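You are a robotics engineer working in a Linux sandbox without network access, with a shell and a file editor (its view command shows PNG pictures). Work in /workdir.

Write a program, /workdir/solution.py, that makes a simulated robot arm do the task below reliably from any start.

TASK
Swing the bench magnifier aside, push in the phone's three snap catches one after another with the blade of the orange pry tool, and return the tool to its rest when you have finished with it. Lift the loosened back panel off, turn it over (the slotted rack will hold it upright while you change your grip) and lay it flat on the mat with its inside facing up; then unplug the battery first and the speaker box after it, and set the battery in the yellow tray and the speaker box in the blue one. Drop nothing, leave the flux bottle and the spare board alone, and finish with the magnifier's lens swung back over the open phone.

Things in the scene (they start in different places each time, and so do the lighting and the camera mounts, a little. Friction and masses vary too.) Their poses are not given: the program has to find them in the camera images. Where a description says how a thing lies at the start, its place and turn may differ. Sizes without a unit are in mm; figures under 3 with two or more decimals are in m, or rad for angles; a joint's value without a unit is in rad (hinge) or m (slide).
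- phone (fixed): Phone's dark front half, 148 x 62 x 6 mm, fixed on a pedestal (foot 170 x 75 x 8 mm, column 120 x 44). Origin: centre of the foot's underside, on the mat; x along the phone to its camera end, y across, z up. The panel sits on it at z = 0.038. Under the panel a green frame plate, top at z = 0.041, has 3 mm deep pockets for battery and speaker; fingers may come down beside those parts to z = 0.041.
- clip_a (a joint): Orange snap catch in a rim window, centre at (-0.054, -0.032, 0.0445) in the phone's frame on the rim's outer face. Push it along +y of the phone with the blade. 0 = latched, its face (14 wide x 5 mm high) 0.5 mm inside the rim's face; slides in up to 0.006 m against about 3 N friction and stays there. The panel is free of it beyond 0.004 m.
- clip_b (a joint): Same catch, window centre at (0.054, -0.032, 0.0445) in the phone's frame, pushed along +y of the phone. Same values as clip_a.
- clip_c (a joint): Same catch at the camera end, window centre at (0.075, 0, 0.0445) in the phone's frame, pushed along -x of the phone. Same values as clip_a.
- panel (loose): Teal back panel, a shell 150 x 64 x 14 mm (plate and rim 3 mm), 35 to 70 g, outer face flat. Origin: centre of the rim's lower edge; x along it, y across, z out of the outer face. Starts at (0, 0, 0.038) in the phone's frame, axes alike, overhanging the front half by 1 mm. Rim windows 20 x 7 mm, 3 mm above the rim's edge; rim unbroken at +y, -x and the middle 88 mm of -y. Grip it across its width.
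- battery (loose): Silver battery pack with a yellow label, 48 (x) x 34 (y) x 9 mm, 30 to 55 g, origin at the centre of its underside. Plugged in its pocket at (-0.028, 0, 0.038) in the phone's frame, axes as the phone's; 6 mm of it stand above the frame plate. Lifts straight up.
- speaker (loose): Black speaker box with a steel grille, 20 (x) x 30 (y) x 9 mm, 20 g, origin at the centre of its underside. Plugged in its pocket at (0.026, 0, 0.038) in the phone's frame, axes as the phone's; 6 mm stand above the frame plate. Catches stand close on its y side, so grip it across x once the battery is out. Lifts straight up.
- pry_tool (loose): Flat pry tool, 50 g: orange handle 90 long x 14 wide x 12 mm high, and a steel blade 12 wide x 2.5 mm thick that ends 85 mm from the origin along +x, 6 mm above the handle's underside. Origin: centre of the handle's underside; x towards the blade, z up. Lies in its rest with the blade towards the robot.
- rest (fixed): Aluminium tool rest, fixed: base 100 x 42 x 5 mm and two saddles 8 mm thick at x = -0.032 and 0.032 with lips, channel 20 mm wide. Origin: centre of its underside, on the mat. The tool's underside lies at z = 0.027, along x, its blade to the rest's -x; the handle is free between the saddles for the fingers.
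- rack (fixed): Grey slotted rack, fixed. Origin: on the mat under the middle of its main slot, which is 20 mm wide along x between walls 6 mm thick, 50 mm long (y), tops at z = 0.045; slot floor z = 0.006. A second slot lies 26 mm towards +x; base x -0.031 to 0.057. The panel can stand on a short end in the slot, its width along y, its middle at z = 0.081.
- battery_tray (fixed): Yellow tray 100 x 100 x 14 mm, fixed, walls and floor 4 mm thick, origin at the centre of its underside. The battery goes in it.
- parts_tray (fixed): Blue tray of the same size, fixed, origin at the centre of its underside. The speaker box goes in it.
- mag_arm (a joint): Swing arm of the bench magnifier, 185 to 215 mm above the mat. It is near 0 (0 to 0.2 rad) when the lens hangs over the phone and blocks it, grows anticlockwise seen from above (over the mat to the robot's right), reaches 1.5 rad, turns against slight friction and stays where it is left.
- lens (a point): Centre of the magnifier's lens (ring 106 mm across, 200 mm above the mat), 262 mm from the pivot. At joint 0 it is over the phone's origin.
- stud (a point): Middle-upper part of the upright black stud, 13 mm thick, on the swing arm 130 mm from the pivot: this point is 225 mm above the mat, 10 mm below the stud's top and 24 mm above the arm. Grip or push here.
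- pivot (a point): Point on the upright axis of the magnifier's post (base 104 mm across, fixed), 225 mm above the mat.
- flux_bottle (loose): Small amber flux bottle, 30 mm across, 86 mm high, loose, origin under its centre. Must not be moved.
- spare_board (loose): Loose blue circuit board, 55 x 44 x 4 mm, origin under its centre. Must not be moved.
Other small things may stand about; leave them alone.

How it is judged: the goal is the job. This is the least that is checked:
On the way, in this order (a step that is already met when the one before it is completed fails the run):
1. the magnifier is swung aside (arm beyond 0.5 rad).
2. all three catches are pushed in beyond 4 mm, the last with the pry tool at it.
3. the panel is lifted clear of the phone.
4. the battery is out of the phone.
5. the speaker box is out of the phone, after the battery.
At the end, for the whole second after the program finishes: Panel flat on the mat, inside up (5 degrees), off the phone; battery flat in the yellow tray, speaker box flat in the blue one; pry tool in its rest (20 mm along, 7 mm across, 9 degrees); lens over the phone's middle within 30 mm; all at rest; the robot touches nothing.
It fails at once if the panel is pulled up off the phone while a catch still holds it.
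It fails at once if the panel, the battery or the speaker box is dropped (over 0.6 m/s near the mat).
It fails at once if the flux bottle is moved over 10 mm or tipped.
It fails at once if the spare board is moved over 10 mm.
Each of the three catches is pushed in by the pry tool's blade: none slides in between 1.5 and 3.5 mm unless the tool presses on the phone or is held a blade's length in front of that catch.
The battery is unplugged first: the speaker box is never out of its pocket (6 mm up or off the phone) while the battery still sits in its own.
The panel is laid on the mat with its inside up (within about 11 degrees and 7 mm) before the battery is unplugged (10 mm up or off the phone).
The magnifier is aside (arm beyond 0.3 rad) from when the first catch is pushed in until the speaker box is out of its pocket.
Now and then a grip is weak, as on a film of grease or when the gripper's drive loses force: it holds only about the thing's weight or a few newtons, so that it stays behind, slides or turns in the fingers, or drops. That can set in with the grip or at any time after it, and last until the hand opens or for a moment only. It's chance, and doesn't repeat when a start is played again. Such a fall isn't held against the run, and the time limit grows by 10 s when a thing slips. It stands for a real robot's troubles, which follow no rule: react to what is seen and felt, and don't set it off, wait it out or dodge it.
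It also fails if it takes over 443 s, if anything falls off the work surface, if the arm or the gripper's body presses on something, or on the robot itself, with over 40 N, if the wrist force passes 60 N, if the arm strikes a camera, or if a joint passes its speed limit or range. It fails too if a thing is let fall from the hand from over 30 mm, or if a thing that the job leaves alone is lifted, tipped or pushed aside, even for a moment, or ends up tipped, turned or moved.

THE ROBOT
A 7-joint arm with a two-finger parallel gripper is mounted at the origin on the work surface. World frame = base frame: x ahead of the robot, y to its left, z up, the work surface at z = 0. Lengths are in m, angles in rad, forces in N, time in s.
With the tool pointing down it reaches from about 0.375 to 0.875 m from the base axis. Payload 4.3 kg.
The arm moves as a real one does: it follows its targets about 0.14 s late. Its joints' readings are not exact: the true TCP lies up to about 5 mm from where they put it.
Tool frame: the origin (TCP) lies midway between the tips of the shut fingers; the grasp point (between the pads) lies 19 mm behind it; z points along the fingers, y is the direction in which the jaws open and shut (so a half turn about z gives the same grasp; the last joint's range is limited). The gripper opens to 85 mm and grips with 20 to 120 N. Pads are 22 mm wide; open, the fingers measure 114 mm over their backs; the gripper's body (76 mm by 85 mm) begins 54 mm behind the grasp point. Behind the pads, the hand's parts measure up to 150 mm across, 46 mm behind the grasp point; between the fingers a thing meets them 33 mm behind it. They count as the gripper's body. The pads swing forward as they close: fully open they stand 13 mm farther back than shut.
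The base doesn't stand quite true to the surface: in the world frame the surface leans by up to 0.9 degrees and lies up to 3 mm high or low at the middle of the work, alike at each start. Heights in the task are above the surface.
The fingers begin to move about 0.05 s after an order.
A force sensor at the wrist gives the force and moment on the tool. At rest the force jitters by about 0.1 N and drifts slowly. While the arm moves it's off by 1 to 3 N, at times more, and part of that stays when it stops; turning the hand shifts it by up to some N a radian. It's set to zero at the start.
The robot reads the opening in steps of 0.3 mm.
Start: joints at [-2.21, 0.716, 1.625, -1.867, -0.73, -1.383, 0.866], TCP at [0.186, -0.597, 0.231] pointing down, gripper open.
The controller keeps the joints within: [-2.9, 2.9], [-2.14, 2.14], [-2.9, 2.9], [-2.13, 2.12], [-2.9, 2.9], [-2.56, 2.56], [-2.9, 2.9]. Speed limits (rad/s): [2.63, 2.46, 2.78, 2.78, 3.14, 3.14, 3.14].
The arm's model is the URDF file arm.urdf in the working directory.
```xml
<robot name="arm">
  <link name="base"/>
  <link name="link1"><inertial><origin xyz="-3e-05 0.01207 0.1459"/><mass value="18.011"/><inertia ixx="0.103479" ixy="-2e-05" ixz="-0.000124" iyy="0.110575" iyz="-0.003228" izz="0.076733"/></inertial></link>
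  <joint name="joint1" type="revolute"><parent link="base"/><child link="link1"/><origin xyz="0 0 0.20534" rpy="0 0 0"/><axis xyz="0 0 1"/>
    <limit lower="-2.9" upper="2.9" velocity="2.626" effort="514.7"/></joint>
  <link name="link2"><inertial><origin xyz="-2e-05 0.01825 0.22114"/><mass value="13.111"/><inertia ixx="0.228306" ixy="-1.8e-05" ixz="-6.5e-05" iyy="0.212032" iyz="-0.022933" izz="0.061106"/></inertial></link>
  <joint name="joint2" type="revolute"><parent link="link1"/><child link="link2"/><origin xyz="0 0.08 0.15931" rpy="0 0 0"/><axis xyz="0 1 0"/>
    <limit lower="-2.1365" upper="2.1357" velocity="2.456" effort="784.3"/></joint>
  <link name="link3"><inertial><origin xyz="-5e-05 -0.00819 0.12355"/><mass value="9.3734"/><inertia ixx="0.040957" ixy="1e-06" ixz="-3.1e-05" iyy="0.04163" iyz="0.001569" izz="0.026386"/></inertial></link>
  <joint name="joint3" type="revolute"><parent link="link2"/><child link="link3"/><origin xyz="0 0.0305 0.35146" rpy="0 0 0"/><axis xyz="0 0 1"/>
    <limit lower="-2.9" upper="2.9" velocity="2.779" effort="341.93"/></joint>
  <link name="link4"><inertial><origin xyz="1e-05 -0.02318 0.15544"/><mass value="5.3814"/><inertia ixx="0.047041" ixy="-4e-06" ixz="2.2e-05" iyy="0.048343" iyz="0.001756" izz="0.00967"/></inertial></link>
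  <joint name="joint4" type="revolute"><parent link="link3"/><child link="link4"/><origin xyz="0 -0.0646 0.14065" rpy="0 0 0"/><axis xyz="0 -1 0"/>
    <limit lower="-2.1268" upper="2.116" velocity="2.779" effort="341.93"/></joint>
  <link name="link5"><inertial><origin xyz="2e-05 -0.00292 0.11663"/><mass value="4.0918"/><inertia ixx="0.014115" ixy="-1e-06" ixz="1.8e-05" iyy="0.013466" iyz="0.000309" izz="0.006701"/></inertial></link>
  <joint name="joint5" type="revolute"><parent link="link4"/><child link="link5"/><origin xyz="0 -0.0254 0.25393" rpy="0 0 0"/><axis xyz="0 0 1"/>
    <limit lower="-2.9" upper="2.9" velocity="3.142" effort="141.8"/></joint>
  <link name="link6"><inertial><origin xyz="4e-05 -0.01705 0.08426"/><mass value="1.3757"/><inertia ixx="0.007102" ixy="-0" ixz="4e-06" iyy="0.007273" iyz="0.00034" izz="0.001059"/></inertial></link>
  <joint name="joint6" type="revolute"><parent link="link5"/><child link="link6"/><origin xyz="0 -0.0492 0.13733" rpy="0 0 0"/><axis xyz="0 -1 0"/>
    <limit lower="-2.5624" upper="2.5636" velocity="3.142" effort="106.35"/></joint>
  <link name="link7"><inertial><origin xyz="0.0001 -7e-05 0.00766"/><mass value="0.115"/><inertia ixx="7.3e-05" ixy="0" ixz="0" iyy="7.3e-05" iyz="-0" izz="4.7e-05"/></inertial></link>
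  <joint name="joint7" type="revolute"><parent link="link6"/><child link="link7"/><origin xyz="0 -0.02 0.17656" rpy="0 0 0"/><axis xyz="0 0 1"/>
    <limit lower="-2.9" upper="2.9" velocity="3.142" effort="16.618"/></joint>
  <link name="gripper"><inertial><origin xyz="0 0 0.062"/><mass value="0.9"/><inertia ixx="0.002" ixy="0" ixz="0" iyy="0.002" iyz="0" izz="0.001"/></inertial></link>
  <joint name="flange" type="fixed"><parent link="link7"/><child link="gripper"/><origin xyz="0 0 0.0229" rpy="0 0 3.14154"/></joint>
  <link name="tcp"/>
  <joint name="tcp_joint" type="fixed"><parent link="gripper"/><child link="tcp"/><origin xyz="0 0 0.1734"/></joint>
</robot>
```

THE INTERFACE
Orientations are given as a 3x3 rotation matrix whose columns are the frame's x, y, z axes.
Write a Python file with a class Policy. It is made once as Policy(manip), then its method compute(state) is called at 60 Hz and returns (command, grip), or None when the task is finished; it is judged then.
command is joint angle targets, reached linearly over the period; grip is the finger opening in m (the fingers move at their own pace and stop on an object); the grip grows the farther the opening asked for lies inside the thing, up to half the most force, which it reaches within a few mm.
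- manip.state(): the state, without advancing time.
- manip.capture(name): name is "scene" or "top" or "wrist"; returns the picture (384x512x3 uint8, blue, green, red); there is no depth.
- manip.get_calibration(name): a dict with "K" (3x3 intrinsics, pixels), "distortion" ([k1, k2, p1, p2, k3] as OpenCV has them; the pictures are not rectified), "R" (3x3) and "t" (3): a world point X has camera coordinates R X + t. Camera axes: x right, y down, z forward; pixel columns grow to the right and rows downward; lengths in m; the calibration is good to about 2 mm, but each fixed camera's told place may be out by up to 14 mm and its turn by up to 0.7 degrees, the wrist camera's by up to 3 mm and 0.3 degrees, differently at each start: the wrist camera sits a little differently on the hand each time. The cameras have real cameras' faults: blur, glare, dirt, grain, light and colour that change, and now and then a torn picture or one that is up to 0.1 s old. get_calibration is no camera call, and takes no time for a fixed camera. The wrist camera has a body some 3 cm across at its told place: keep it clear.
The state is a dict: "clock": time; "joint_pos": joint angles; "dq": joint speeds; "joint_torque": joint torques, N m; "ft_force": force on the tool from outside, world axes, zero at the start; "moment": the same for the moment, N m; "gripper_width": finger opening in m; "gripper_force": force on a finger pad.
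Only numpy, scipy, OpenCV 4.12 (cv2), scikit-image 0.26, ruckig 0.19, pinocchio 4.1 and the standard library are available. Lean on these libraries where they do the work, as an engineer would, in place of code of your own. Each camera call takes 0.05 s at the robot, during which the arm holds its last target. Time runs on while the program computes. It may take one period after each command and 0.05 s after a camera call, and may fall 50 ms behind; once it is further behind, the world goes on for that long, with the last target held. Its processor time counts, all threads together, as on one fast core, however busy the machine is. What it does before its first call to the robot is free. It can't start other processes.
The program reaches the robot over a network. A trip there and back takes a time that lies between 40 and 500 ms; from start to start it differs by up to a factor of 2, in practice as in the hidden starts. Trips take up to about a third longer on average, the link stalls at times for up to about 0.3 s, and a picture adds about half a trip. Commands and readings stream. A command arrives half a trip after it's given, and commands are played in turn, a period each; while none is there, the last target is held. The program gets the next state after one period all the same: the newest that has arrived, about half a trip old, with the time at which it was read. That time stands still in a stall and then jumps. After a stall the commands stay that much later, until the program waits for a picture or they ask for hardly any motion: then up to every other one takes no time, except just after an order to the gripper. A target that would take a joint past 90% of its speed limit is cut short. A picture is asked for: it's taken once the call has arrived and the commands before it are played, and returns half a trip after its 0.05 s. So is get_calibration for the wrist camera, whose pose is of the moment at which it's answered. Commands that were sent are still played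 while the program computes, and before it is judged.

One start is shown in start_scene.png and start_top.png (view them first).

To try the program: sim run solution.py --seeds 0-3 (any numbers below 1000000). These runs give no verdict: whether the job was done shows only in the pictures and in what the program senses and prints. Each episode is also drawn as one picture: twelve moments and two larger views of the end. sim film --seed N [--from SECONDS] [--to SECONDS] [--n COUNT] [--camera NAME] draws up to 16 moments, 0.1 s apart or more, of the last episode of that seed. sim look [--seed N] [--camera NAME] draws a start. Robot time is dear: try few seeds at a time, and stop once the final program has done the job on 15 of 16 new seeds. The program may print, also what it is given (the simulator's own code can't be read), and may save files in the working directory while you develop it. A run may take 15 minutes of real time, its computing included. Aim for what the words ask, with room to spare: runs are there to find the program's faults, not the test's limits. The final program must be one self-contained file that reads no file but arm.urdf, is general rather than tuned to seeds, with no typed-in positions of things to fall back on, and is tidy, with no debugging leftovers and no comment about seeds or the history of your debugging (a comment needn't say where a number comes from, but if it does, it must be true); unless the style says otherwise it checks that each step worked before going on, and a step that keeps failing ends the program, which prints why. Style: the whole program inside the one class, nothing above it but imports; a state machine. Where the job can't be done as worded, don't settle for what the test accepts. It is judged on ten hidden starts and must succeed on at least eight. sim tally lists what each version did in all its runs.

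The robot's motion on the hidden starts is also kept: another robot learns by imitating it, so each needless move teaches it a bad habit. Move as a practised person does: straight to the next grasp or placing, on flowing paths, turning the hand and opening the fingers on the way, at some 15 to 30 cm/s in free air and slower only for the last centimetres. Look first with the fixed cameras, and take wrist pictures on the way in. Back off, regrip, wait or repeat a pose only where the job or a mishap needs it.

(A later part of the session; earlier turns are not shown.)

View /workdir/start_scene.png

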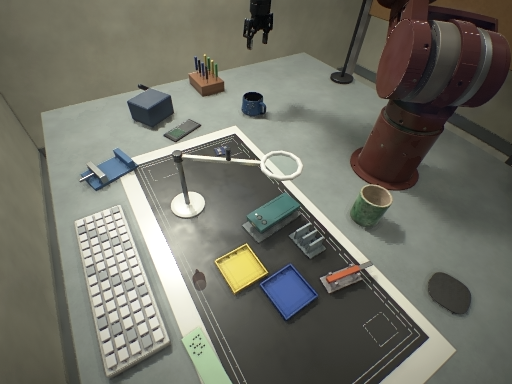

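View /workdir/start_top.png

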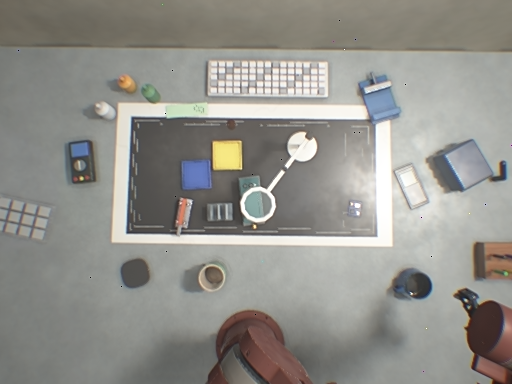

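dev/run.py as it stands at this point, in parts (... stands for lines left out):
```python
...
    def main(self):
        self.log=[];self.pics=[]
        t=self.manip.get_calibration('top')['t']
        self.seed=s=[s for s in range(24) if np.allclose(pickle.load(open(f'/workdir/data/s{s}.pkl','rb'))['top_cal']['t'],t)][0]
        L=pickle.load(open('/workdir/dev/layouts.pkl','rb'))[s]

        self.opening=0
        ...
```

```bash
cd /workdir; cat > solution.py <<'E'
import cv2
import numpy as np
import pinocchio as pin
from scipy.spatial.transform import Rotation


class Policy:
    """Opens a phone and sorts its parts.

    A state machine: each state is a generator method that yields once per control period and
    returns the name of the next state. Poses are 4x4 matrices in the base frame with z = 0 on
    the mat. A "way" is a waypoint of the hand: x, y, z, heading (the side the wrist camera is
    on), tilt (of the hand towards that side), roll, and the angle of joint 3.
    """

    class GiveUp(Exception):
        """The job can't go on."""

    class Bump(Exception):
        """A move met more force than it should have."""

    class Lost(Exception):
        """The thing being carried has left the fingers."""

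    # The arm.
    PERIOD = 1 / 60
    JOINT_RANGE = np.array([2.9, 2.14, 2.9, 2.12, 2.9, 2.56, 2.9])
    JOINT_SPEED = np.array([2.63, 2.46, 2.78, 2.78, 3.14, 3.14, 3.14])
    SOLVED = [0, 1, 3, 4, 5, 6]
    ELBOW = -1.0  # joint 3; with the elbow out to the left the hand reaches the mat's near edge
    SURFACE = 0.0026  # height of the surface by the joint readings, measured by touch
    FAST, NEAR, FINE, CREEP = 0.28, 0.12, 0.04, 0.008  # m/s
    TURN = 1.4  # rad/s
    OPEN = 0.085

    # The cameras. Colours are weights of blue, green and red that make a thing stand out.
    WHITE, DARK = (0.2, 0.6, 0.2), (-0.2, -0.6, -0.2)
    TEAL, ORANGE = (0.4, 0.6, -1.0), (-0.7, -0.3, 1.0)
    YELLOW, BLUE = (-1.0, 0.5, 0.5), (1.0, -0.3, -0.7)
    FRINGE = (0.0068, 0.0, -0.0052)  # the wrist lens's colour fringing, as a scale per channel
    CELL = 0.003  # grid of the plan views made from the fixed cameras
    # Edges of one half of the open hand as the wrist camera sees them (tool frame, mm).
    HAND_EDGES = np.array([
        [8.6, 8.9, -72.3, 8.8, 18.1, -72.6], [18.2, 20.0, -86.0, 17.2, 30.1, -73.5],
        [-10.8, 42.7, -35.1, -10.4, 42.7, -15.4], [-8.3, 42.7, -14.7, 6.0, 42.6, -14.6],
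        [9.4, 44.1, -15.9, 9.7, 49.3, -16.1], [6.6, 55.6, -23.6, 7.3, 55.4, -42.0],
        [10.1, 74.4, -70.0, 10.1, 71.6, -91.4]]).reshape(-1, 2, 3) / 1000

    # The job, from the task's description.
    CATCHES = ((-0.054, -0.032, np.pi / 2), (0.054, -0.032, np.pi / 2), (0.075, 0.0, np.pi))
    CATCH_HEIGHT, CATCH_STOP = 0.0445, 0.0065
    BLADE_TIP = (0.085, 0.0, 0.006)
    STUD_RADIUS, ASIDE = 0.13, 1.38
    POCKETS = {"battery": -0.028, "speaker": 0.026}
    TRAYS = {"battery": "yellow tray", "speaker": "blue tray"}
    SIZES = {"tool": (90, 14, 12), "panel": (150, 64, 14), "battery": (48, 34, 9), "speaker": (20, 30, 9)}
    TRIES = 4

    def __init__(self, manip):
        cv2.setNumThreads(1)
        self.manip = manip
        self.model = pin.buildModelFromUrdf("arm.urdf")
        self.data = self.model.createData()
        self.tcp = self.model.getFrameId("tcp")
        self.grid_x = np.arange(0.25, 0.93, self.CELL, dtype=np.float32)
        self.grid_y = np.arange(-0.57, 0.6, self.CELL, dtype=np.float32)
        self.linear = np.float32(255 * (np.arange(256) / 255) ** 2.2)
        self.shapes = self.make_shapes()
        self.stencils = self.make_stencils()
        self.poses = {}  # where each thing is
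        self.surveyed = {}  # where the fixed cameras put it
        self.sighted = {}  # by how much the wrist camera found that wrong
        self.held = None  # name of the thing in the fingers
        self.in_hand = None  # its pose in the tool frame
        self.grip_width = 0.0
        self.catches_left = list(self.CATCHES)
        self.parts_left = list(self.POCKETS)
        self.failures = {}
        self.opening = self.OPEN
        self.state_name = "survey"
        self.steps = self.survey()

    def compute(self, state):
        self.state = state
        while self.state_name != "done":
            try:
                next(self.steps)
                return self.q, self.opening
            except StopIteration as finished:
                self.enter(finished.value)
            except self.GiveUp as reason:
                print(f"Stopped in state {self.state_name}: {reason}")
                break
        return None

    def enter(self, name):
        self.state_name = name
        if name != "done":
            self.steps = getattr(self, name)()

    def failed(self, what):
        """Counts a failed step; one that keeps failing ends the program."""
        self.failures[what] = self.failures.get(what, 0) + 1
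        if self.failures[what] >= self.TRIES:
            raise self.GiveUp(f"{what}, {self.TRIES} times")
        print(f"{self.state['clock']:.1f} s: {what}")

    # ------------------------------------------------------------------ states

    def survey(self):
        """Finds everything with the fixed cameras and calibrates the wrist camera's mount."""
        self.q = np.array(self.state["joint_pos"])
        self.at = self.way(self.hand_pose(self.q))
        self.at[6] = self.q[2]
        self.wrist = self.manip.get_calibration("wrist")
        told = np.eye(4)
        told[:3, :3], told[:3, 3] = self.wrist["R"], self.wrist["t"]
        self.mount = np.linalg.inv(told @ self.frame(z=self.SURFACE) @ self.hand_pose(self.q))
        self.cameras = {name: self.manip.get_calibration(name) for name in ("top", "scene")}
        while not self.find_layout({name: self.manip.capture(name) for name in self.cameras}):
            self.failed("the fixed cameras don't show all the things")
            yield
        while not self.calibrate_mount(self.manip.capture("wrist")):
            self.failed("the wrist camera doesn't show the fingers")
            yield
        return "swing_aside"

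    def swing_aside(self):
        arrived = yield from self.swing(self.ASIDE)
        return "take_tool" if arrived else "swing_aside"

    def take_tool(self):
        """Looks at the pry tool on the way in and grips it with its tail towards the camera."""
        hover = self.poses["tool"] @ self.frame(0.02, 0, 0.07, np.pi) @ self.hand()
        yield from self.move(*self.route(hover, lift=0.04), opening=(0.5, 0.04))
        yield from self.sight("tool", span=0.02, turn=0.15)
        self.tool_home = self.poses["tool"]
        grasp = self.poses["tool"] @ self.frame(0.003, 0, -0.002, np.pi) @ self.hand()
        yield from self.move(*self.descent(grasp, 0.035))
        yield from self.grip("tool", 0.014)
        return "sight_phone"

    def sight_phone(self):
        """Measures the phone, and the tool in the hand, on the way to the first catch."""
        hover = self.poses["phone"] @ self.frame(0, 0.075, 0.1, -np.pi / 2) @ self.hand()
        yield from self.move(*self.route(hover, lift=0.03))
        view = yield from self.sight("phone", span=0.014, turn=0.3)
        self.poses["panel"] = self.poses["phone"] @ self.frame(z=0.038)
        pose, quality = self.fit(self.shapes["tool"][:1], view["hand"] @ self.in_hand, view, (0.005, 0.001, 0.0002, 0.001, 0.001, 0.005), own=True)
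        self.in_hand = np.linalg.inv(view["hand"]) @ pose
        return "push_catch"

    def push_catch(self):
        x, y, direction = self.catches_left[0]
        window = self.poses["phone"] @ self.frame(x, y, self.CATCH_HEIGHT, direction)
        tip = self.in_hand @ self.frame(*self.BLADE_TIP)

        def at_depth(depth):
            return window @ self.frame(depth) @ np.linalg.inv(tip)

        yield from self.move(*self.route(at_depth(-0.016), drop=0.0 if self.at[2] < 0.06 else 0.025), (at_depth(-0.003), self.FINE),
                             (at_depth(0.0063), self.CREEP))
        yield from self.wait(1.0)
        yield from self.move((at_depth(-0.016), self.FINE * 2), blend=0.3, limit=50)
        self.catches_left.pop(0)
        return "push_catch" if self.catches_left else "return_tool"

    def return_tool(self):
        place = self.frame(z=0.0005) @ self.tool_home @ np.linalg.inv(self.in_hand)
        yield from self.move(*self.route(self.frame(z=0.035) @ place, lift=0.02))
        view = yield from self.look()
        pose, quality = self.fit(self.shapes["tool"][:1], view["hand"] @ self.in_hand, view, (0.005, 0.001, 0.0002, 0.001, 0.001, 0.005), own=True)
        yield from self.move(*self.descent(place, 0.02))
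        yield from self.release(0.04)
        return "sight_rack"

    def sight_rack(self):
        rack, tool = self.poses["rack"][:2, 3], self.poses["tool"][:2, 3]
        x, y = rack + np.clip((tool - rack) / 2, -0.06, 0.06)
        yield from self.move(*self.route(self.frame(x - 0.04, y, 0.13) @ self.hand(), lift=0.03), opening=(0.5, self.OPEN))
        yield from self.sight("rack", span=0.012, turn=0.15)
        return "take_panel"

    def take_panel(self):
        grasp, self.slot = self.plan_flip()
        yield from self.move(*self.route(self.frame(z=0.035) @ grasp), *self.descent(grasp, 0.02))
        yield from self.grip("panel", 0.064)
        return "rack_panel"

    def rack_panel(self):
        place = self.slot @ np.linalg.inv(self.in_hand)
        yield from self.move((self.frame(z=0.012) @ self.pose(self.at), self.FINE), *self.route(self.frame(z=0.055) @ place, lift=0.04))
        view = yield from self.look()
        pose, quality = self.fit(self.shapes["panel"], view["hand"] @ self.in_hand, view, (0.005, 0.001, 0.005, 0.005, 0.1, 0.005), own=True)
        yield from self.move(*self.descent(place, 0.02))
        yield from self.release(self.OPEN)
        view = yield from self.look()
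        pose, quality = self.fit(self.shapes["panel"], self.poses["panel"], view, (0.005, 0.001, 0.005, 0.005, 0.1, 0.005), own=True)
        return "regrip_panel"

    def regrip_panel(self):
        """Swings the open hand over the standing panel and grips it from its inner side."""
        panel = self.poses["panel"]
        start, end = self.at.copy(), self.way(self.panel_grasp(panel, self.at[3], np.pi / 4))
        legs = []
        for s in np.linspace(0, 1, 9)[1:]:
            way = start + s * (end - start)
            way[2] += 0.05 * np.sin(np.pi * s) ** 0.7
            legs.append((way, self.NEAR if s < 1 else self.FINE * 1.5))
        yield from self.move(*legs)
        yield from self.grip("panel", 0.064)
        return "lay_panel"

    def lay_panel(self):
        spot = self.plan_laying()
        place = spot @ np.linalg.inv(self.in_hand)
        yield from self.move(*self.route(self.frame(z=0.04) @ place, lift=0.055))
        view = yield from self.look()
        pose, quality = self.fit(self.shapes["panel"], view["hand"] @ self.in_hand, view, (0.005, 0.001, 0.005, 0.005, 0.1, 0.005), own=True)
        yield from self.move(*self.descent(place, 0.02))
        yield from self.release(0.08)
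        view = yield from self.look()
        pose, quality = self.fit(self.shapes["panel"], self.poses["panel"], view, (0.005, 0.001, 0.005, 0.005, 0.1, 0.005), own=True)
        return "take_part"

    def take_part(self):
        name = self.parts_left[0]
        self.poses[name] = self.poses["phone"] @ self.frame(self.POCKETS[name], 0, 0.038)
        across, width = (0, 0.034) if name == "battery" else (-np.pi / 2, 0.02)
        grasp = self.poses[name] @ self.frame(0, 0, 0.0042 - self.setback(width), across) @ self.hand()
        yield from self.move(*self.route(self.frame(z=0.04) @ grasp, lift=0.04), opening=(0.5, width + 0.012))
        view = yield from self.look()
        yield from self.move(*self.descent(grasp, 0.02))
        yield from self.grip(name, width)
        return "tray_part"

    def tray_part(self):
        name = self.parts_left[0]
        tray = self.poses[self.TRAYS[name]]
        yaw = self.yaw(tray) + np.round((self.yaw(self.poses[name]) - self.yaw(tray)) / (np.pi / 2)) * np.pi / 2
        place = self.frame(*tray[:2, 3], 0.0047, yaw) @ np.linalg.inv(self.in_hand)
        yield from self.move((self.frame(z=0.008) @ self.pose(self.at), self.FINE), *self.route(self.frame(z=0.04) @ place, lift=0.03))
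        view = yield from self.look()
        yield from self.move(*self.descent(place, 0.02))
        yield from self.release(self.grip_width + 0.012)
        self.parts_left.pop(0)
        return "take_part" if self.parts_left else "swing_back"

    def swing_back(self):
        arrived = yield from self.swing(0.0)
        return "inspect" if arrived else "swing_back"

    def inspect(self):
        yield from self.move((self.frame(z=0.06) @ self.pose(self.at), self.NEAR))
        yield from self.settle()
        return "done"

    # ------------------------------------------------------------------ actions

    def swing(self, angle):
        """Turns the magnifier to a joint angle, with its stud loose between the fingers."""
        def at_stud(direction, z):
            pivot = self.poses["magnifier"][:2, 3]
            return self.frame(*pivot, z, direction) @ self.frame(self.STUD_RADIUS, yaw=np.pi) @ self.hand()

        hover = at_stud(self.yaw(self.poses["magnifier"]), 0.275)
        yield from self.move(*self.route(hover, lift=0.03 if self.at[2] < 0.1 else 0), opening=(0.5, 0.06))
        view = yield from self.sight("magnifier", span=0.026, turn=0.05)
        if "phone" not in self.sighted:
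            self.locate("phone", view, span=0.012, turn=0.3)
        start = self.yaw(self.poses["magnifier"])
        x, y = self.poses["phone"][:2, 3] - self.poses["magnifier"][:2, 3]
        end = start + self.wrap(np.arctan2(y, x) + angle - start)
        yield from self.move((at_stud(start, 0.215), self.NEAR), opening=(0.75, 0.0155), blend=0.3)
        yield from self.wait(0.25)
        yield from self.move(*[(at_stud(a, 0.215), 0.14) for a in np.linspace(start, end, 15)[1:]], blend=0.6, limit=25)
        yield from self.wait(0.1)
        self.opening = 0.06
        self.poses["magnifier"] = self.frame(*self.poses["magnifier"][:3, 3], end)
        yield from self.sight("magnifier", span=0.002, turn=0.1)
        if abs(self.wrap(self.yaw(self.poses["magnifier"]) - end)) < 0.06:
            return True
        self.failed("the magnifier didn't go where it was swung")
        return False

    def grip(self, name, width, squeeze=0.004):
        self.opening = width - squeeze
        for _ in range(90):
            yield
            if self.state["gripper_force"] > 10:
                break
        yield from self.wait(0.1)
        self.held, self.grip_width = name, width
        self.in_hand = np.linalg.inv(self.hand_pose(self.state["joint_pos"])) @ self.poses[name]

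    def release(self, opening):
        yield from self.wait(0.25)
        self.poses[self.held] = self.pose(self.at) @ self.in_hand
        self.held, self.opening = None, opening
        yield from self.wait(0.25)

    def look(self):
        """A wrist picture, taken once the arm is still."""
        yield from self.settle()
        picture = self.manip.capture("wrist")
        self.state = self.manip.state()
        return self.make_view(picture, self.hand_pose(self.state["joint_pos"]), self.state["gripper_width"])

    def sight(self, name, span, turn):
        while True:
            view = yield from self.look()
            if self.locate(name, view, span, turn):
                return view
            self.failed(f"the wrist camera doesn't find the {name}")
            span, turn = span + 0.012, turn + 0.1

    # ------------------------------------------------------------------ planning

    def panel_grasp(self, panel, heading, tilt):
        """The hand across the panel's middle, the fingertips 11 mm into its 14 mm thickness."""
        across = panel[:3, 1] * np.sign(panel[:3, 1] @ [np.sin(heading), -np.cos(heading), 0])
        grasp = self.hand(tilt, np.arctan2(across[0], -across[1]), -np.arcsin(across[2]))
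        inward = panel[:3, 2] * np.sign(panel[:3, 2] @ grasp[:3, 2])
        corner = 0.011 * abs(grasp[:3, 0] @ inward)
        tips = self.apply(panel, [0, 0, 0.007]) + (0.004 - corner) * inward
        grasp[:3, 3] = tips + self.setback(0.064) * grasp[:3, 2]
        return grasp

    def plan_flip(self):
        """Chooses the first grip on the panel and its pose in the rack, for the most room."""
        panel, rack = self.poses["panel"], self.poses["rack"]
        options = []
        for side in (1, -1):
            for tilt in (0.5, 0.65, 0.8):
                grasp = self.panel_grasp(panel, 0, tilt)
                in_hand = np.linalg.inv(grasp) @ panel
                hand = self.hand(tilt - np.pi / 2, self.yaw(rack) - (side + 1) * np.pi / 2)
                middle = self.apply(rack, [side * 0.013, 0, 0.0817])
                hand[:3, 3] = middle - self.apply(hand @ in_hand, [0, 0, 0.007])
                slot = hand @ in_hand
                regrip = self.panel_grasp(slot, self.yaw(hand), np.pi / 4)
                ways = [self.way(T) for T in (grasp, hand, regrip)]
                path = self.solve([(w, self.FAST) for w in ways], step=0.06)
                if path is not None:
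                    room = self.clearance(np.array(ways), self.obstacles(), fingers=False).min()
                    options.append((min(room, 0.025) - 0.002 * path[1][-1], len(options), grasp, slot))
        if not options:
            raise self.GiveUp("the arm can't reach both the panel and the rack")
        return max(options)[2:]

    def plan_laying(self):
        """The nearest clear place on the mat where the held panel can lie inside up."""
        (x0, x1, y0, y1), boxes = self.mat, self.obstacles()
        x, y = (a.ravel() for a in np.meshgrid(np.arange(x0, x1, 0.015), np.arange(y0, y1, 0.015)))
        flat = np.diag([1.0, -1, -1, 1]) if self.in_hand[0, 0] > 0 else np.diag([-1.0, 1, -1, 1])
        low = self.in_hand[2, 0] * self.in_hand[0, 0]
        options = []
        for turn in np.radians(np.arange(-150, 181, 30)):
            spot = self.frame(z=0.0147, yaw=self.at[3] + turn) @ flat
            corners = self.apply(spot, self.box((150, 100, 0), (0, 0, 0)))[:, :2]
            (xa, ya), (xb, yb) = corners.min(0) - 0.012, corners.max(0) + 0.012
            cost = np.hypot(x - self.at[0], y - self.at[1]) + 0.08 * abs(turn)
            on_mat = (x + xa > x0) & (x + xb < x1) & (y + ya > y0) & (y + yb < y1)
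            options += [(c, a, b, spot) for c, a, b in zip(cost[on_mat], x[on_mat], y[on_mat])]
        options.sort(key=lambda o: o[0])
        rim = np.array([[a, b, 0.007] for a in np.linspace(-0.075, 0.075, 6) for b in (-0.032, 0, 0.032)]
                       + [[a, b, 0.007] for a in (-0.015, 0.015) for b in (-0.058, 0.058)])
        for margin in (0.022, 0.012):
            for batch in range(0, len(options), 200):
                spots = np.array([self.frame(a, b) @ spot for _, a, b, spot in options[batch:batch + 200]])
                points = np.einsum("nij,pj->npi", spots[:, :3, :3], rim) + spots[:, None, :3, 3]
                for spot in spots[self.distance(points, boxes).min(1) > margin]:
                    place = spot @ np.linalg.inv(self.in_hand)
                    ways = np.array([self.way(self.frame(z=z) @ place) for z in (0.1, 0.05, 0)])
                    if self.clearance(ways, boxes).min() > margin - 0.005 and self.solve([(w, self.FAST) for w in ways], step=0.06):
                        return spot
        raise self.GiveUp("there is no clear place on the mat for the panel")

    def obstacles(self):
        """Boxes round everything: (inverse poses, half sizes)."""
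        solids = {
            "phone": [((170, 75, 8), (0, 0, 4)), ((150, 64, 47), (0, 0, 23.5)), ((16, 16, 25), (-85, 0, 12))],
            "rack": [((88, 60, 6), (0, 0, 3)), ((58, 50, 45), (0, 0, 22.5))],
            "rest": [((110, 42, 37), (0, 0, 18.5))],
            "yellow tray": [((100, 100, 14), (0, 0, 7))], "blue tray": [((100, 100, 14), (0, 0, 7))],
            "bottle": [((40, 40, 90), (0, 0, 45))], "board": [((70, 70, 6), (0, 0, 3))],
            "magnifier": [((104, 104, 14), (0, 0, 7)), ((30, 30, 220), (0, 0, 110)), ((210, 16, 20), (105, 0, 195)),
                          ((14, 14, 35), (130, 0, 218)), ((106, 106, 20), (262, 0, 200))],
            "tool": [((130, 14, 12), (20, 0, 6))], "panel": [((150, 64, 14), (0, 0, 7))]}
        boxes = [(self.poses[name] @ self.frame(*np.divide(centre, 1000)), np.divide(size, 2000))
                 for name, parts in solids.items() if name in self.poses and name != self.held for size, centre in parts]
        x0, x1, y0, y1 = self.mat
        for x, y in ((x0 - 1.055, 0), (x1 + 1.055, 0), (0, y0 - 1.055), (0, y1 + 1.055)):
            boxes.append((self.frame(x, y), (1, 1, 0.115)))  # whatever stands round the mat
        scene = self.cameras["scene"]
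        boxes.append((self.frame(*-scene["R"].T @ scene["t"]), (0.05, 0.05, 0.05)))
        return np.linalg.inv([T for T, _ in boxes]), np.array([half for _, half in boxes])

    @staticmethod
    def distance(points, boxes):
        inverse, half = boxes
        local = (points.reshape(-1, 3) @ inverse[:, :3, :3].reshape(-1, 3).T).reshape(-1, len(half), 3)
        gap = abs(local + inverse[:, :3, 3]) - half
        signed = np.sqrt((np.maximum(gap, 0) ** 2).sum(2)) + np.minimum(gap.max(2), 0)
        return signed.min(1).reshape(points.shape[:-1])

    def clearance(self, ways, boxes, fingers=True):
        """For each way, the room left round the hand, the wrist and the thing held."""
        balls = [(0, 0, -0.11, 0.042), (0, 0, -0.15, 0.045), (0, 0, -0.21, 0.045), (0, 0, -0.27, 0.05), (0, 0, -0.373, 0.115),
                 (0.084, 0.008, -0.143, 0.022), (0, 0.055, -0.08, 0.022), (0, -0.055, -0.08, 0.022)]
        if fingers:
            y = self.opening / 2 + 0.004
            balls += [(0, side * b, z, r) for side in (-1, 1) for b, z, r in ((y, -0.012, 0.012), (y + 0.008, -0.045, 0.018))]
        if self.held:
            a, b, c = np.divide(self.SIZES[self.held], 2000)
            ahead = self.BLADE_TIP[0] if self.held == "tool" else a
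            balls += [(*self.apply(self.in_hand, [x, y, c]), c) for x in np.linspace(c - a, ahead - c, 6) for y in {c - b, 0, b - c}]
        balls = np.array(balls)
        R = Rotation.from_euler("ZYX", ways[:, 3:6] + [0, 0, np.pi]).as_matrix()
        points = np.einsum("nij,pj->npi", R, balls[:, :3]) + ways[:, None, :3]
        return (self.distance(points, boxes) - balls[:, 3]).min(1)

    def route(self, goal, lift=0.0, drop=0.0):
        """Legs to a hand pose: up by lift, the lowest clear arc over the things between, down by drop."""
        up = np.eye(7)[2]
        start, goal = self.at + lift * up, self.way(goal)
        end = goal + drop * up
        boxes = self.obstacles()
        need = min(0.02, self.clearance(np.array([start, end]), boxes).min() - 0.002)
        arcs = [[]]
        for rise in np.arange(0.02, 0.3, 0.02):
            top = min(start[2], end[2]) + rise
            for shares in ((0.33, 0.67), (0.15, 0.85), (0, 1)):
                arc = [start + s * (end - start) for s in shares]
                arcs.append([way + max(top - way[2], 0) * up for way in arc])
        best = None
        for arc in arcs:
            corners = [start, *arc, end]
            samples = np.vstack([np.linspace(a, b, 2 + int(self.length(b - a) / 0.02)) for a, b in zip(corners, corners[1:])])
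            room = self.clearance(samples, boxes).min()
            if best is None or room > best[0] + 0.001:
                best = room, arc
            if room >= need:
                break
        legs = [(start, self.NEAR)] * (lift > 0) + [(way, self.FAST) for way in (*best[1], end)]
        return legs + [(goal, self.NEAR)] * (drop > 0)

    def descent(self, goal, height):
        """Legs that come straight down on a hand pose, slowly at the end."""
        return [(self.frame(z=height) @ goal, self.NEAR), (self.frame(z=0.008) @ goal, self.NEAR * 0.7), (goal, self.FINE * 0.7)]

    # ------------------------------------------------------------------ motion

    def move(self, *legs, opening=None, blend=0.45, limit=15.0):
        """Runs through the legs (pose or way, speed) with rounded corners.

        opening: (share of the time, finger opening ordered then).
        """
        legs = [(self.way(w) if np.ndim(w) == 2 else w, speed) for w, speed in legs]
        path = self.solve(legs)
        if path is None:
            raise self.GiveUp(f"the arm can't reach {np.round(legs[-1][0][:3], 3)}")
        joints, times = path
        n = int(blend / self.PERIOD)
        window = np.hanning(n + 2)[1:-1]
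        clock = np.arange(-n + 2, times[-1] / self.PERIOD + n) * self.PERIOD
        track = np.array([np.convolve(np.interp(clock, times, j), window / window.sum(), "valid") for j in joints.T]).T
        for tick, self.q in enumerate(track):
            if opening and tick >= opening[0] * (len(track) - 1):
                self.opening = opening[1]
            yield
        self.at = legs[-1][0]

    def solve(self, legs, step=0.015):
        """Joint angles and times along straight legs from the present target, or None."""
        joints, times, at = [self.q], [0.0], self.at
        for way, speed in legs:
            delta = way - at
            count = 1 + int(self.length(delta) / step)
            least = max(np.linalg.norm(delta[:3]) / speed, np.linalg.norm(delta[3:6]) / self.TURN, 1e-3) / count
            for k in range(1, count + 1):
                q = self.inverse(joints[-1], at + delta * k / count)
                if q is None:
                    return None
                times.append(times[-1] + max(least, (abs(q - joints[-1]) / self.JOINT_SPEED).max() / 0.6))
                joints.append(q)
            at = way
        return np.array(joints), np.array(times)

    def inverse(self, q, way):
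        goal = self.frame(z=self.SURFACE) @ self.pose(way)
        q = q.copy()
        q[2] = way[6]
        for _ in range(12):
            J = pin.computeFrameJacobian(self.model, self.data, q, self.tcp, pin.LOCAL_WORLD_ALIGNED)
            now = self.data.oMf[self.tcp]
            error = np.concatenate([goal[:3, 3] - now.translation, pin.log3(goal[:3, :3] @ now.rotation.T)])
            change = np.linalg.solve(J[:, self.SOLVED], error)
            size = abs(change).max()
            q[self.SOLVED] += change * min(1, 0.4 / (size + 1e-12))
            if size < 0.003:
                return q if (abs(q) < self.JOINT_RANGE - 0.04).all() else None
        return None

    def wait(self, seconds):
        for _ in range(round(seconds / self.PERIOD)):
            yield

    def settle(self):
        """Waits until the readings show the arm at its target."""
        for _ in range(120):
            if abs(self.state["joint_pos"] - self.q).max() < 0.008 and abs(self.state["dq"]).max() < 0.05:
                return
            yield

    # ------------------------------------------------------------------ geometry

    def hand_pose(self, q):
        pin.forwardKinematics(self.model, self.data, np.asarray(q))
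        return self.frame(z=-self.SURFACE) @ pin.updateFramePlacement(self.model, self.data, self.tcp).homogeneous

    @staticmethod
    def frame(x=0.0, y=0.0, z=0.0, yaw=0.0):
        c, s = np.cos(yaw), np.sin(yaw)
        return np.array([[c, -s, 0, x], [s, c, 0, y], [0, 0, 1, z], [0, 0, 0, 1]])

    @staticmethod
    def hand(tilt=0.0, heading=0.0, roll=0.0):
        """The hand at the origin, pointing down."""
        T = np.eye(4)
        T[:3, :3] = pin.rpy.rpyToMatrix(roll + np.pi, tilt, heading)
        return T

    def pose(self, way):
        T = self.hand(way[4], way[3], way[5])
        T[:3, 3] = way[:3]
        return T

    def way(self, T):
        """The way of a hand pose, its heading in the turn that the last joint can reach."""
        roll, tilt, heading = pin.rpy.matrixToRpy(T[:3, :3].copy())
        middle = np.arctan2(T[1, 3], T[0, 3]) - 0.7
        return np.r_[T[:3, 3], middle + self.wrap(heading - middle), tilt, self.wrap(roll - np.pi), self.ELBOW]

    @staticmethod
    def length(delta):
        return max(np.linalg.norm(delta[:3]), 0.2 * np.linalg.norm(delta[3:]))

    @staticmethod
    def wrap(angle):
        return (angle + np.pi) % (2 * np.pi) - np.pi

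    @staticmethod
    def yaw(T):
        return np.arctan2(T[1, 0], T[0, 0])

    @staticmethod
    def apply(T, points):
        return np.asarray(points) @ T[:3, :3].T + T[:3, 3]

    @staticmethod
    def nudge(T, change):
        """A pose shifted, and turned about its own origin, along the base axes."""
        T = T.copy()
        T[:3, :3] = pin.exp3(np.array(change[3:6], float)) @ T[:3, :3]
        T[:3, 3] += change[:3]
        return T

    @staticmethod
    def setback(opening):
        """How far behind the TCP the fingertips are: they swing on 57 mm links."""
        return 0.0569 - np.sqrt(0.05715 ** 2 - (opening / 2 - 0.0054) ** 2)

    @staticmethod
    def box(size, centre):
        """Corners of a box given in mm."""
        return (np.array(np.meshgrid(*[[-0.5, 0.5]] * 3)).reshape(3, -1).T * size + centre) / 1000

    @staticmethod
    def drum(radius, low, high, x=0):
        """Points round the two ends of an upright cylinder given in mm."""
        a = np.linspace(0, 2 * np.pi, 20, endpoint=False)
        return np.vstack([np.c_[x + radius * np.cos(a), radius * np.sin(a), 0 * a + z] for z in (low, high)]) / 1000

    @staticmethod
    def project(camera, points):
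        p = points @ camera["R"].T.astype(points.dtype) + camera["t"].astype(points.dtype)
        depth = np.maximum(p[..., 2], 0.01)
        x, y = p[..., 0] / depth, p[..., 1] / depth
        r2 = np.minimum(x * x + y * y, 2.5)
        k, K = camera["distortion"].tolist(), camera["K"].tolist()
        bend = 1 + r2 * (k[0] + k[1] * r2)
        return np.stack([x * bend * K[0][0] + K[0][2], y * bend * K[1][1] + K[1][2]], -1)

    # ------------------------------------------------------------------ fixed cameras

    def make_stencils(self):
        """Per thing, filters that answer to its shape against its surroundings: [(yaw, filter)]."""
        def stencils(inside, radius, degrees):
            n = int(radius / self.CELL) + 5
            x, y = np.meshgrid(*[(np.arange(4 * n + 2) - 2 * n - 0.5) * self.CELL / 2] * 2, indexing="ij")
            result = []
            for yaw in np.radians(degrees):
                c, s = np.cos(yaw), np.sin(yaw)
                body = np.uint8(inside(c * x + s * y, c * y - s * x))
                ring = cv2.dilate(body, cv2.getStructuringElement(cv2.MORPH_ELLIPSE, (15, 15))) - body
                fine = np.float32(body / body.sum() - ring / ring.sum())
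                result.append((yaw, 4 * cv2.resize(fine, None, fx=0.5, fy=0.5, interpolation=cv2.INTER_AREA)))
            return result

        def oblong(a, b):
            return lambda x, y: (abs(x) < a / 2) & (abs(y) < b / 2)

        def walls(x, y):
            return oblong(0.07, 0.05)(x, y) & (abs((x + 0.013) % 0.026 - 0.013) < 0.004)

        return {
            "tray": stencils(oblong(0.1, 0.1), 0.07, range(-40, 41, 10)),
            "base": stencils(lambda x, y: np.hypot(x, y) < 0.052, 0.052, [0]),
            "ring": stencils(lambda x, y: abs(np.hypot(x, y) - 0.048) < 0.005, 0.053, [0]),
            "phone": stencils(oblong(0.15, 0.064), 0.082, range(-40, 41, 5)),
            "tool": stencils(oblong(0.09, 0.014), 0.046, range(140, 221, 5)),
            "rack": stencils(walls, 0.043, range(45, 136, 6)),
            "bottle": stencils(lambda x, y: np.hypot(x, y) < 0.015, 0.015, [0]),
            "board": stencils(lambda x, y: np.hypot(x, y) < 0.028, 0.028, [0])}

    def plan_view(self, picture, camera, z, shift=(0, 0)):
        """The picture laid out on the level z, and which cells of it the camera sees."""
        x, y = self.grid_x[:, None] + np.float32(shift[0]), self.grid_y + np.float32(shift[1])
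        uv = self.project(camera, np.stack(np.broadcast_arrays(x, y, np.float32(z)), -1))
        seen = cv2.inRange(uv, (1, 1), (picture.shape[1] - 2, picture.shape[0] - 2)) > 0
        return cv2.remap(picture, uv, None, cv2.INTER_LINEAR, borderMode=cv2.BORDER_REPLICATE), seen

    def find_layout(self, pictures):
        """Rough poses of all the things from the two fixed cameras; False if one isn't found."""
        top, scene = (cv2.GaussianBlur(np.float32(pictures[name]), (0, 0), 0.7) for name in ("top", "scene"))
        grey = self.plan_view(top, self.cameras["top"], 0)[0] @ np.float32(self.WHITE)

        # The mat is the dark field inside a white border.
        slopes = [cv2.Sobel(np.log(grey + 20), -1, dx, 1 - dx, ksize=5) for dx in (0, 1)]
        rows, columns = (np.tanh(s / np.percentile(abs(slopes[0]), 97)) for s in slopes)
        rows, half = rows.mean(1), len(self.grid_x) // 2
        i0, i1 = rows[:half].argmin(), half + rows[half:].argmax()
        columns, half = columns[i0:i1].mean(0), len(self.grid_y) // 2
        j0, j1 = columns[:half].argmin(), half + columns[half:].argmax()
        mat = np.zeros(grey.shape, np.uint8)
        mat[i0:i1, j0:j1] = 1

        # The two cameras' errors differ: slide the scene camera's view on to the top camera's.
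        def detail(image):
            band = cv2.GaussianBlur(image, (0, 0), 1) - cv2.GaussianBlur(image, (0, 0), 4)
            return np.tanh(band / (2 * abs(band).mean()))

        other, seen = self.plan_view(scene, self.cameras["scene"], 0)
        match = cv2.matchTemplate(np.pad(detail(other @ np.float32(self.WHITE)) * seen, 16),
                                  detail(grey) * cv2.dilate(mat, np.ones((35, 35), np.uint8)), cv2.TM_CCORR)
        shift = (np.array(np.unravel_index(match.argmax(), match.shape)) - 16) * self.CELL

        crop = np.s_[max(i0 - 8, 0):i1 + 8, max(j0 - 8, 0):j1 + 8]
        levels = {0.2: self.plan_view(top, self.cameras["top"], 0.2)[0][crop]}
        for z in (0.01, 0.042):
            other, seen = self.plan_view(scene, self.cameras["scene"], z, shift)
            first = self.plan_view(top, self.cameras["top"], z)[0]
            levels[z] = np.where(seen[..., None], (first + other) / 2, first)[crop]
        x, y = (a[crop] for a in np.meshgrid(self.grid_x, self.grid_y, indexing="ij"))
        free = mat[crop] > 0
        weakest = []

        def away(pose):
            return np.hypot(x - pose[0, 3], y - pose[1, 3])

        def search(stencil, z, feature, takes, where=True):
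            plane = feature(*cv2.split(levels[z]))
            plane = np.maximum(plane - np.median(plane[::3, ::3]), 0)
            answers = np.array([cv2.filter2D(plane, -1, f) for _, f in self.stencils[stencil]]) * (free & where)
            k, i, j = np.unravel_index(answers.argmax(), answers.shape)
            weakest.append(answers[k, i, j])
            pose = self.frame(x[i, j], y[i, j], 0, self.stencils[stencil][k][0])
            free[away(pose) < takes] = False
            return pose

        def white(b, g, r):
            return np.minimum(np.minimum(b, g), r)

        def orange(b, g, r):
            return r - g - 0.5 * np.maximum(2 * g - b - r, 0)

        found = {"yellow tray": search("tray", 0.01, lambda b, g, r: np.minimum(r, g) - b, 0.075),
                 "blue tray": search("tray", 0.01, lambda b, g, r: b - (r + g) / 2, 0.075),
                 "tool": search("tool", 0.042, orange, 0.055)}
        pivot = search("base", 0.01, white, 0.08)
        lens = search("ring", 0.2, white, 0, abs(away(pivot) - 0.262) < 0.02)
        found["magnifier"] = self.frame(*pivot[:3, 3], np.arctan2(*(lens - pivot)[1::-1, 3]))
        found["phone"] = search("phone", 0.042, lambda b, g, r: np.minimum(g, b) - r, 0.1,
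                                (away(lens) < 0.075) & (abs(away(pivot) - 0.262) < 0.015))
        found["bottle"] = search("bottle", 0.042, orange, 0.03)
        found["board"] = search("board", 0.01, lambda b, g, r: b - (r + g) / 2, 0.04)
        inner = cv2.erode(mat, np.ones((13, 13), np.uint8))[crop] > 0
        found["rack"] = search("rack", 0.042, white, 0.05, inner & (away(found["phone"]) > 0.09))
        found["rest"] = found["tool"]
        found["tool"] = found["tool"] @ self.frame(z=0.027)
        self.surveyed = {name: self.frame(*shift / 2) @ pose for name, pose in found.items()}
        self.poses = dict(self.surveyed)
        self.mat = np.r_[self.grid_x[[i0, i1]] + shift[0] / 2, self.grid_y[[j0, j1]] + shift[1] / 2]
        self.answers = weakest
        return min(weakest) > 2

    # ------------------------------------------------------------------ wrist camera

    def make_shapes(self):
        """Per thing, convex parts whose outlines are edges of a colour: [(corners, colour)]."""
        return {
            "hand": [(np.vstack([self.HAND_EDGES[::-1, ::-1] * [1, -1, 1], self.HAND_EDGES]), self.DARK)],
            "magnifier": [(self.drum(52, 0, 12), self.WHITE), (self.drum(6.5, 201, 235, 130), self.DARK)]
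            + [(np.array([[[a, y, 201], [b, y, 201]] for a, b, y in ((x0, x1, 6), (x1, x0, -6))]) / 1000, self.WHITE)
               for x0, x1 in ((45, 120), (160, 205))],
            "phone": [(self.box((150, 64, 14), (0, 0, 45)), self.TEAL)],
            "panel": [(self.box((150, 64, 14), (0, 0, 7)), self.TEAL)],
            "tool": [(self.box((90, 14, 12), (0, 0, 6)), self.ORANGE)],
            "rack": [(self.box((6, 50, 0), (x, 0, 45)), self.WHITE) for x in (-26, 0, 26)]
            + [(self.box((88, 60, 6), (0, 0, 3)), self.WHITE)]}

    def make_view(self, picture, hand, opening=None):
        """A wrist picture in linear light with its camera's pose, and what the hand leaves open."""
        centre = self.wrist["K"][:2, 2]
        planes = [cv2.warpAffine(p, np.c_[np.eye(2) * (1 + s), -s * centre], p.shape[::-1], borderMode=cv2.BORDER_REPLICATE)
                  for p, s in zip(cv2.split(cv2.LUT(picture, self.linear)), self.FRINGE)]
        inverse = np.linalg.inv(hand @ self.mount)
        view = {**self.wrist, "R": inverse[:3, :3], "t": inverse[:3, 3], "hand": hand,
                "image": cv2.GaussianBlur(cv2.merge(planes), (0, 0), 0.8), "open": np.zeros(picture.shape[:2], np.uint8)}
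        view["open"][4:-4, 5:-5] = 255
        if opening is not None:
            y, z = opening / 2, -self.setback(opening)
            pad = ((y - 0.002, z), (y + 0.008, z), (y + 0.016, z - 0.012), (y - 0.002, z - 0.04), (y + 0.016, z - 0.04))
            links = ((y, z - 0.042), (y + 0.032, z - 0.05), (0.075, -0.1), (0.004, -0.1))
            palm = ((0, -0.07), (0.05, -0.07), (0, -0.1), (0.05, -0.1))
            for side in (-1, 1):
                for profile, xs in ((pad, (-0.012, 0.012)), (links, (-0.019, 0.016)), (palm, (-0.02, 0.009))):
                    corners = self.apply(hand, [[x, side * b, c] for x in xs for b, c in profile])
                    cv2.fillConvexPoly(view["open"], cv2.convexHull(np.int32(self.project(view, corners))), 0)
        return view

    def calibrate_mount(self, picture):
        """Corrects the wrist camera's told place by where it sees the open fingers."""
        view, sigma = self.make_view(picture, np.eye(4)), [0.002] * 3 + [0.003] * 3
        rough, _ = self.fit(self.shapes["hand"], np.eye(4), view, sigma)
        pose, quality = self.fit(self.shapes["hand"], rough, view, sigma, prior=np.eye(4))
        if quality > 0.7:
            self.mount = np.linalg.inv(pose) @ self.mount
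        return quality > 0.7

    def locate(self, name, view, span, turn):
        """Measures a thing that stands upright near where it is expected."""
        pose = self.sweep(self.shapes[name], self.poses[name], view, span, turn)
        pose, quality = self.fit(self.shapes[name], pose, view, (0.02, 0.02, 0.0003, 0.001, 0.001, 0.2))
        if quality < 0.45:
            return False
        self.poses[name] = self.frame(*pose[:2, 3], self.poses[name][2, 3], self.yaw(pose))
        self.sighted.setdefault(name, (pose - self.surveyed[name])[:2, 3])
        for other in self.surveyed.keys() - self.sighted.keys():
            weights = [1 / (np.linalg.norm((self.surveyed[other] - self.surveyed[n])[:2, 3]) + 0.05) ** 2 for n in self.sighted]
            error = np.average(list(self.sighted.values()), 0, weights)
            self.poses[other] = self.frame(*error) @ self.surveyed[other]
        return True

    @staticmethod
    def sample(image, uv):
        return cv2.remap(image, np.float32(uv), None, cv2.INTER_LINEAR)

    def outline(self, shape, pose, view, spacing):
        """Points on a shape's outline, their outward normals in the picture, and their parts."""
        points, normals, parts = [], [], []
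        for part, (corners, _) in enumerate(shape):
            ends = corners
            if corners.ndim == 2:
                hull = cv2.convexHull(np.float32(self.project(view, self.apply(pose, corners))), returnPoints=False).ravel()
                ends = np.stack([corners[hull], corners[np.roll(hull, -1)]], 1)
            uv = self.project(view, self.apply(pose, ends))
            run = uv[:, 1] - uv[:, 0]
            length = np.hypot(*run.T) + 1e-9
            total = np.cumsum(length)
            s = np.arange(spacing / 2, total[-1], max(spacing, total[-1] / 400))
            k = np.searchsorted(total, s)
            points.append(ends[k, 1] + ((total[k] - s) / length[k])[:, None] * (ends[k, 0] - ends[k, 1]))
            normals.append((run[:, ::-1] * [1, -1] / length[:, None])[k])
            parts.append(np.full(len(k), part))
        return self.apply(pose, np.concatenate(points)), np.concatenate(normals), np.concatenate(parts)

    def sweep(self, shape, pose, view, span, turn):
        """Of the level shifts and turns of a pose, the one whose outline lies on the most edges."""
        steps = np.arange(-round(span / 0.002), round(span / 0.002) + 1) * 0.002
        shifts = np.float32(np.meshgrid(steps, steps, [0])).reshape(3, -1).T
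        soft = cv2.GaussianBlur(np.sqrt(255 * view["image"]), (0, 0), 1.3)
        slopes = {}
        for colour in {colour for _, colour in shape}:
            plane = cv2.transform(soft, np.float32([colour]))
            gx, gy = (cv2.Sobel(plane, -1, dx, 1 - dx, scale=1 / 8) for dx in (1, 0))
            scale = (view["open"] > 0) / (cv2.magnitude(gx, gy) + 2)
            slopes[colour] = cv2.merge([gx * scale, gy * scale])
        count = int(turn * max(abs(corners).max() for corners, _ in shape) / 0.0035 + 0.5)
        best = -1, pose
        for angle in np.arange(-count, count + 1) * turn / max(count, 1):
            turned = self.nudge(pose, [0, 0, 0, 0, 0, angle])
            points, normals, parts = self.outline(shape, turned, view, 8)
            uv = self.project(view, np.float32(points) + shifts[:, None])
            score = np.zeros(len(shifts))
            for part in np.unique(parts):
                mine = parts == part
                slope = np.einsum("spc,pc->sp", self.sample(slopes[shape[part][1]], uv[:, mine]), np.float32(normals[mine]))
                score += (np.minimum(slope, 0) ** 2).sum(1) / len(points)
            if score.max() > best[0]:
                best = score.max(), self.nudge(turned, [*shifts[score.argmax()], 0, 0, 0])
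        return best[1]

    def fit(self, shape, pose, view, sigma, prior=None, own=False):
        """Pulls a shape's outline on to the picture's edges.

        sigma says how far the pose may stray from the prior, along and about the base axes or
        its own. Bright things bloom, so each part's outline may also swell or shrink a little.
        Returns the pose and the share of the outline that lies on an edge.
        """
        prior = pose if prior is None else prior
        colours = np.array([colour for _, colour in shape])
        axes = np.kron(np.eye(2), prior[:3, :3] if own else np.eye(3))
        stiffness = np.eye(6 + len(shape)) / 0.5 ** 2
        stiffness[:6, :6] = axes / np.square(sigma) @ axes.T
        swell = np.zeros(len(shape))
        for reach in (6, 4, 3, 2.5, 2.5):
            points, normals, parts = self.outline(shape, pose, view, 3)
            uv = self.project(view, points)
            shown = self.sample(view["open"], uv[None])[0] > 250
            error, strength = self.find_edges(view, uv + normals * swell[parts, None], normals, colours[parts], reach)
            error += swell[parts]
            weight = shown * (strength > 1.2) * np.minimum(strength / 5, 1)
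            shift = np.stack([((self.project(view, points + 1e-4 * e) - uv) * normals).sum(1) / 1e-4 for e in np.eye(3)], 1)
            J = np.c_[shift, np.cross(points - pose[:3, 3], shift), parts[:, None] == np.arange(len(shape))]
            pull = stiffness @ np.r_[prior[:3, 3] - pose[:3, 3], pin.log3(prior[:3, :3] @ pose[:3, :3].T), 0 * swell]
            change = np.r_[np.zeros(6), swell]
            for _ in range(4):
                w = 0.5 * weight / (1 + (5 * (error - J @ change) / reach) ** 2)
                change = np.linalg.solve(J.T @ (J * w[:, None]) + stiffness, J.T @ (w * error) + pull)
            pose, swell = self.nudge(pose, change), change[6:]
        on_edge = (weight > 0) & (abs(error - J @ change) < 1.2)
        self.last = dict(uv=uv + normals * (J @ change)[:, None], good=on_edge, shown=shown, swell=swell)
        return pose, on_edge.sum() / max(shown.sum(), 0.3 * len(points), 1)

    def find_edges(self, view, uv, normals, colours, reach):
        """Along each normal, the distance to where the colour falls off, and how sharply it does."""
        steps = np.arange(-reach - 1, reach + 1.01, 0.5)
        lines = uv[:, None] + steps[:, None] * normals[:, None]
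        along = (normals[:, ::-1] * [-1, 1])[:, None]
        light = sum(self.sample(view["image"], lines + k * along) for k in (-1, 0, 1)) / 3
        profile = np.einsum("nsc,nc->ns", light, colours)
        fall, steps = (profile[:, :-4] - profile[:, 4:]) / 2, steps[2:-2]
        rows = np.arange(len(uv))
        k = (fall * np.exp(-0.5 * (steps / reach) ** 2)).argmax(1)
        for _ in range(2):
            k = np.clip(k, 1, len(steps) - 2)
            k += np.argmax([fall[rows, k - 1], fall[rows, k], fall[rows, k + 1]], 0) - 1
        peaked = (k > 0) & (k < len(steps) - 1)
        k = np.clip(k, 1, len(steps) - 2)
        a, b, c = fall[rows, k - 1], fall[rows, k], fall[rows, k + 1]
        distance = steps[k] + np.clip(0.25 * (a - c) / np.minimum(a - 2 * b + c, -1e-6), -0.5, 0.5)
        return distance, peaked * b * 7.3 / np.sqrt(light[rows, k + 2].mean(1) + 3)
E
cat > dev/dbg.py <<'E'

import pickle, hashlib, time, os, traceback
_P = Policy
class Policy(_P):
    def __init__(s, m):
        super().__init__(m)
        s.log=[]; s.pics=[]; s.fits=[]; s.marks=[]; s.fixed=[]; s.t0=time.process_time()
        real=m.capture
        class M:
            def __getattr__(_,k): return getattr(m,k)
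            def capture(_,n):
                im=real(n)
                if n!='wrist': s.fixed.append((n,im))
                return im
        s.manip=M()
    def save(s):
        h=hashlib.md5(np.array(s.cameras['top']['t']).tobytes()).hexdigest()[:6]
        pickle.dump(dict(log=np.array(s.log),pics=s.pics,fits=s.fits,marks=s.marks,fixed=s.fixed,cameras=s.cameras,wrist=s.wrist,mount=s.mount,poses=s.poses,surveyed=s.surveyed,mat=getattr(s,'mat',None)),open(f'/workdir/data/run_{h}.pkl','wb'))
        return h
    def compute(s, st):
        if hasattr(s,'inject'): s.inject(st)
        try: r=super().compute(st)
        except Exception:
            print('ID',s.save()); raise
        if r is None: print('ID',s.save(),'END',s.state_name)
        else:
            if hasattr(s,'tamper'): r=s.tamper(r)
            s.log.append(np.r_[st['clock'],s.hand_pose(s.q)[:3,3],s.hand_pose(st['joint_pos'])[:3,3],st['ft_force'],st['moment'],st['gripper_width'],st['gripper_force'],r[1],s.q])
            if not hasattr(s,'hid'): s.hid=s.save(); print('ID',s.hid)
            if np.linalg.norm(st['ft_force'])>35 and not hasattr(s,'sv'): s.sv=s.save()
        return r
    def enter(s,n):
        s.marks.append((s.state['clock'],n))
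        if VERB: print(f"{s.state['clock']:.1f} -> {n}")
        super().enter(n)
    def make_view(s,picture,hand,opening=None):
        s.pics.append(dict(t=s.state['clock'],state=s.state_name,im=picture,hand=hand,opening=opening,poses=dict(s.poses),held=s.held,in_hand=s.in_hand))
        return super().make_view(picture,hand,opening)
    def fit(s,shape,pose,view,sigma,*a,**k):
        p,q=super().fit(shape,pose,view,sigma,*a,**k)
        n=[k for k,v in s.shapes.items() if v[0] is shape[0]];n=n[0] if n else '?'
        d=np.linalg.inv(pose)@p
        s.fits.append(dict(pic=len(s.pics)-1,name=n,pose=p,q=q,start=pose,**s.last))
        if VERB: print(f'   fit {n} q={q:.2f} at',(p[:3,3]*1e3).round(1),'d',(d[:3,3]*1e3).round(1),np.degrees(pin.log3(d[:3,:3].copy())).round(1),s.last['swell'].round(1))
        return p,q
E
cat > dev/go.sh <<'E'
#!/bin/bash
# go.sh seeds verb [extra]
cd /workdir; (cat solution.py; echo "VERB=${2:-0}"; cat dev/dbg.py; [ -n "$3" ] && cat $3) > dev/run.py
sim run dev/run.py --seeds $1 > dev/last.log; grep -v '^    ID ......$' dev/last.log | grep -v drawn | sed 's/(forces smoothed.*limit)//'
python - <<'P'
import re,os
t=open('/workdir/dev/last.log').read()
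for b in re.split(r'\n(?=seed \d+:)',t):
    m=re.match(r'seed (\d+):.*?ID (\w+)',b,re.S)
    if m and os.path.exists(f'/workdir/data/run_{m[2]}.pkl'): os.replace(f'/workdir/data/run_{m[2]}.pkl',f'/workdir/data/r{m[1]}.pkl')
P
grep drawn dev/last.log | tail -1
E
chmod +x dev/go.sh
cat > dev/off.py <<'E'
import sys,os,pickle,time;os.chdir('/workdir');sys.path[:0]=['/workdir','/workdir/dev']
import numpy as np,cv2
from solution import Policy
from mont import mont
from plot import plot
np.set_printoptions(precision=2,suppress=True,linewidth=170)
def load(s):
    R=pickle.load(open(f'data/r{s}.pkl','rb'));P=Policy(None)
    for k in('cameras','wrist','mount','poses','surveyed','mat'):setattr(P,k,R[k])
    return R,P
def overlay(im,f,sc=1):
    im=cv2.resize(im,None,fx=sc,fy=sc,interpolation=cv2.INTER_CUBIC)
    for F in f:
        for p,g,sh in zip(F['uv'],F['good'],F['shown']):
            if abs(p).max()<2000: cv2.circle(im,tuple(map(int,(p+.5)*sc)),1 if sc>1 else 0,(0,255,0) if g else (0,0,255) if sh else (255,0,255),-1)
    return im
def sheet(s,fn='dev/m.png',sel=None,sc=1,cols=4):
    R,P=load(s);out=[]
    for i,p in enumerate(R['pics']):
        if sel and i not in sel: continue
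        im=overlay(p['im'],[f for f in R['fits'] if f['pic']==i][-3:],sc);cv2.putText(im,f"{i} {p['t']:.1f} {p['state']}",(5,15),0,.5,(0,200,255),1);out.append(im)
    cv2.imwrite(fn,mont(out,cols))
def curves(s,a=0,b=999,fn='dev/p.png'):
    R,P=load(s);L=R['log'];L=L[(L[:,0]>a)&(L[:,0]<b)]
    v=np.linalg.norm(np.diff(L[:,1:4],axis=0,prepend=L[:1,1:4]),axis=1)*60
    plot(L[:,0],[('cmd',L[:,1:4]),('speed',v),('err',np.clip(L[:,4:7]-L[:,1:4],-.004,.004)),('F',L[:,7:10]),('M',L[:,10:13]),('w',L[:,[13,15]]),('gf',L[:,14])],fn,H=200)
E
cd dev; cat > t3.py <<'E'
from off import *
A=pickle.load(open('dev/layouts.pkl','rb'))
for s in range(24):
    d=pickle.load(open(f'data/s{s}.pkl','rb'));P=Policy(None);P.cameras={c:d[c+'_cal'] for c in('top','scene')}
    t=time.process_time();ok=P.find_layout({c:d[c][1] for c in P.cameras});t=time.process_time()-t
    e=[np.linalg.norm(P.poses[a][:2,3]-A[s][b][:2])*1e3 for a,b in(('yellow tray','yellow'),('blue tray','blue'),('tool','tool'),('magnifier','pivot'),('phone','phone'),('bottle','bottle'),('rack','rack'))]
    print(s,ok,round(t,2),np.array(P.answers).round(),np.round(e),P.poses['board'][:2,3],P.mat)
E
python t3.py
```

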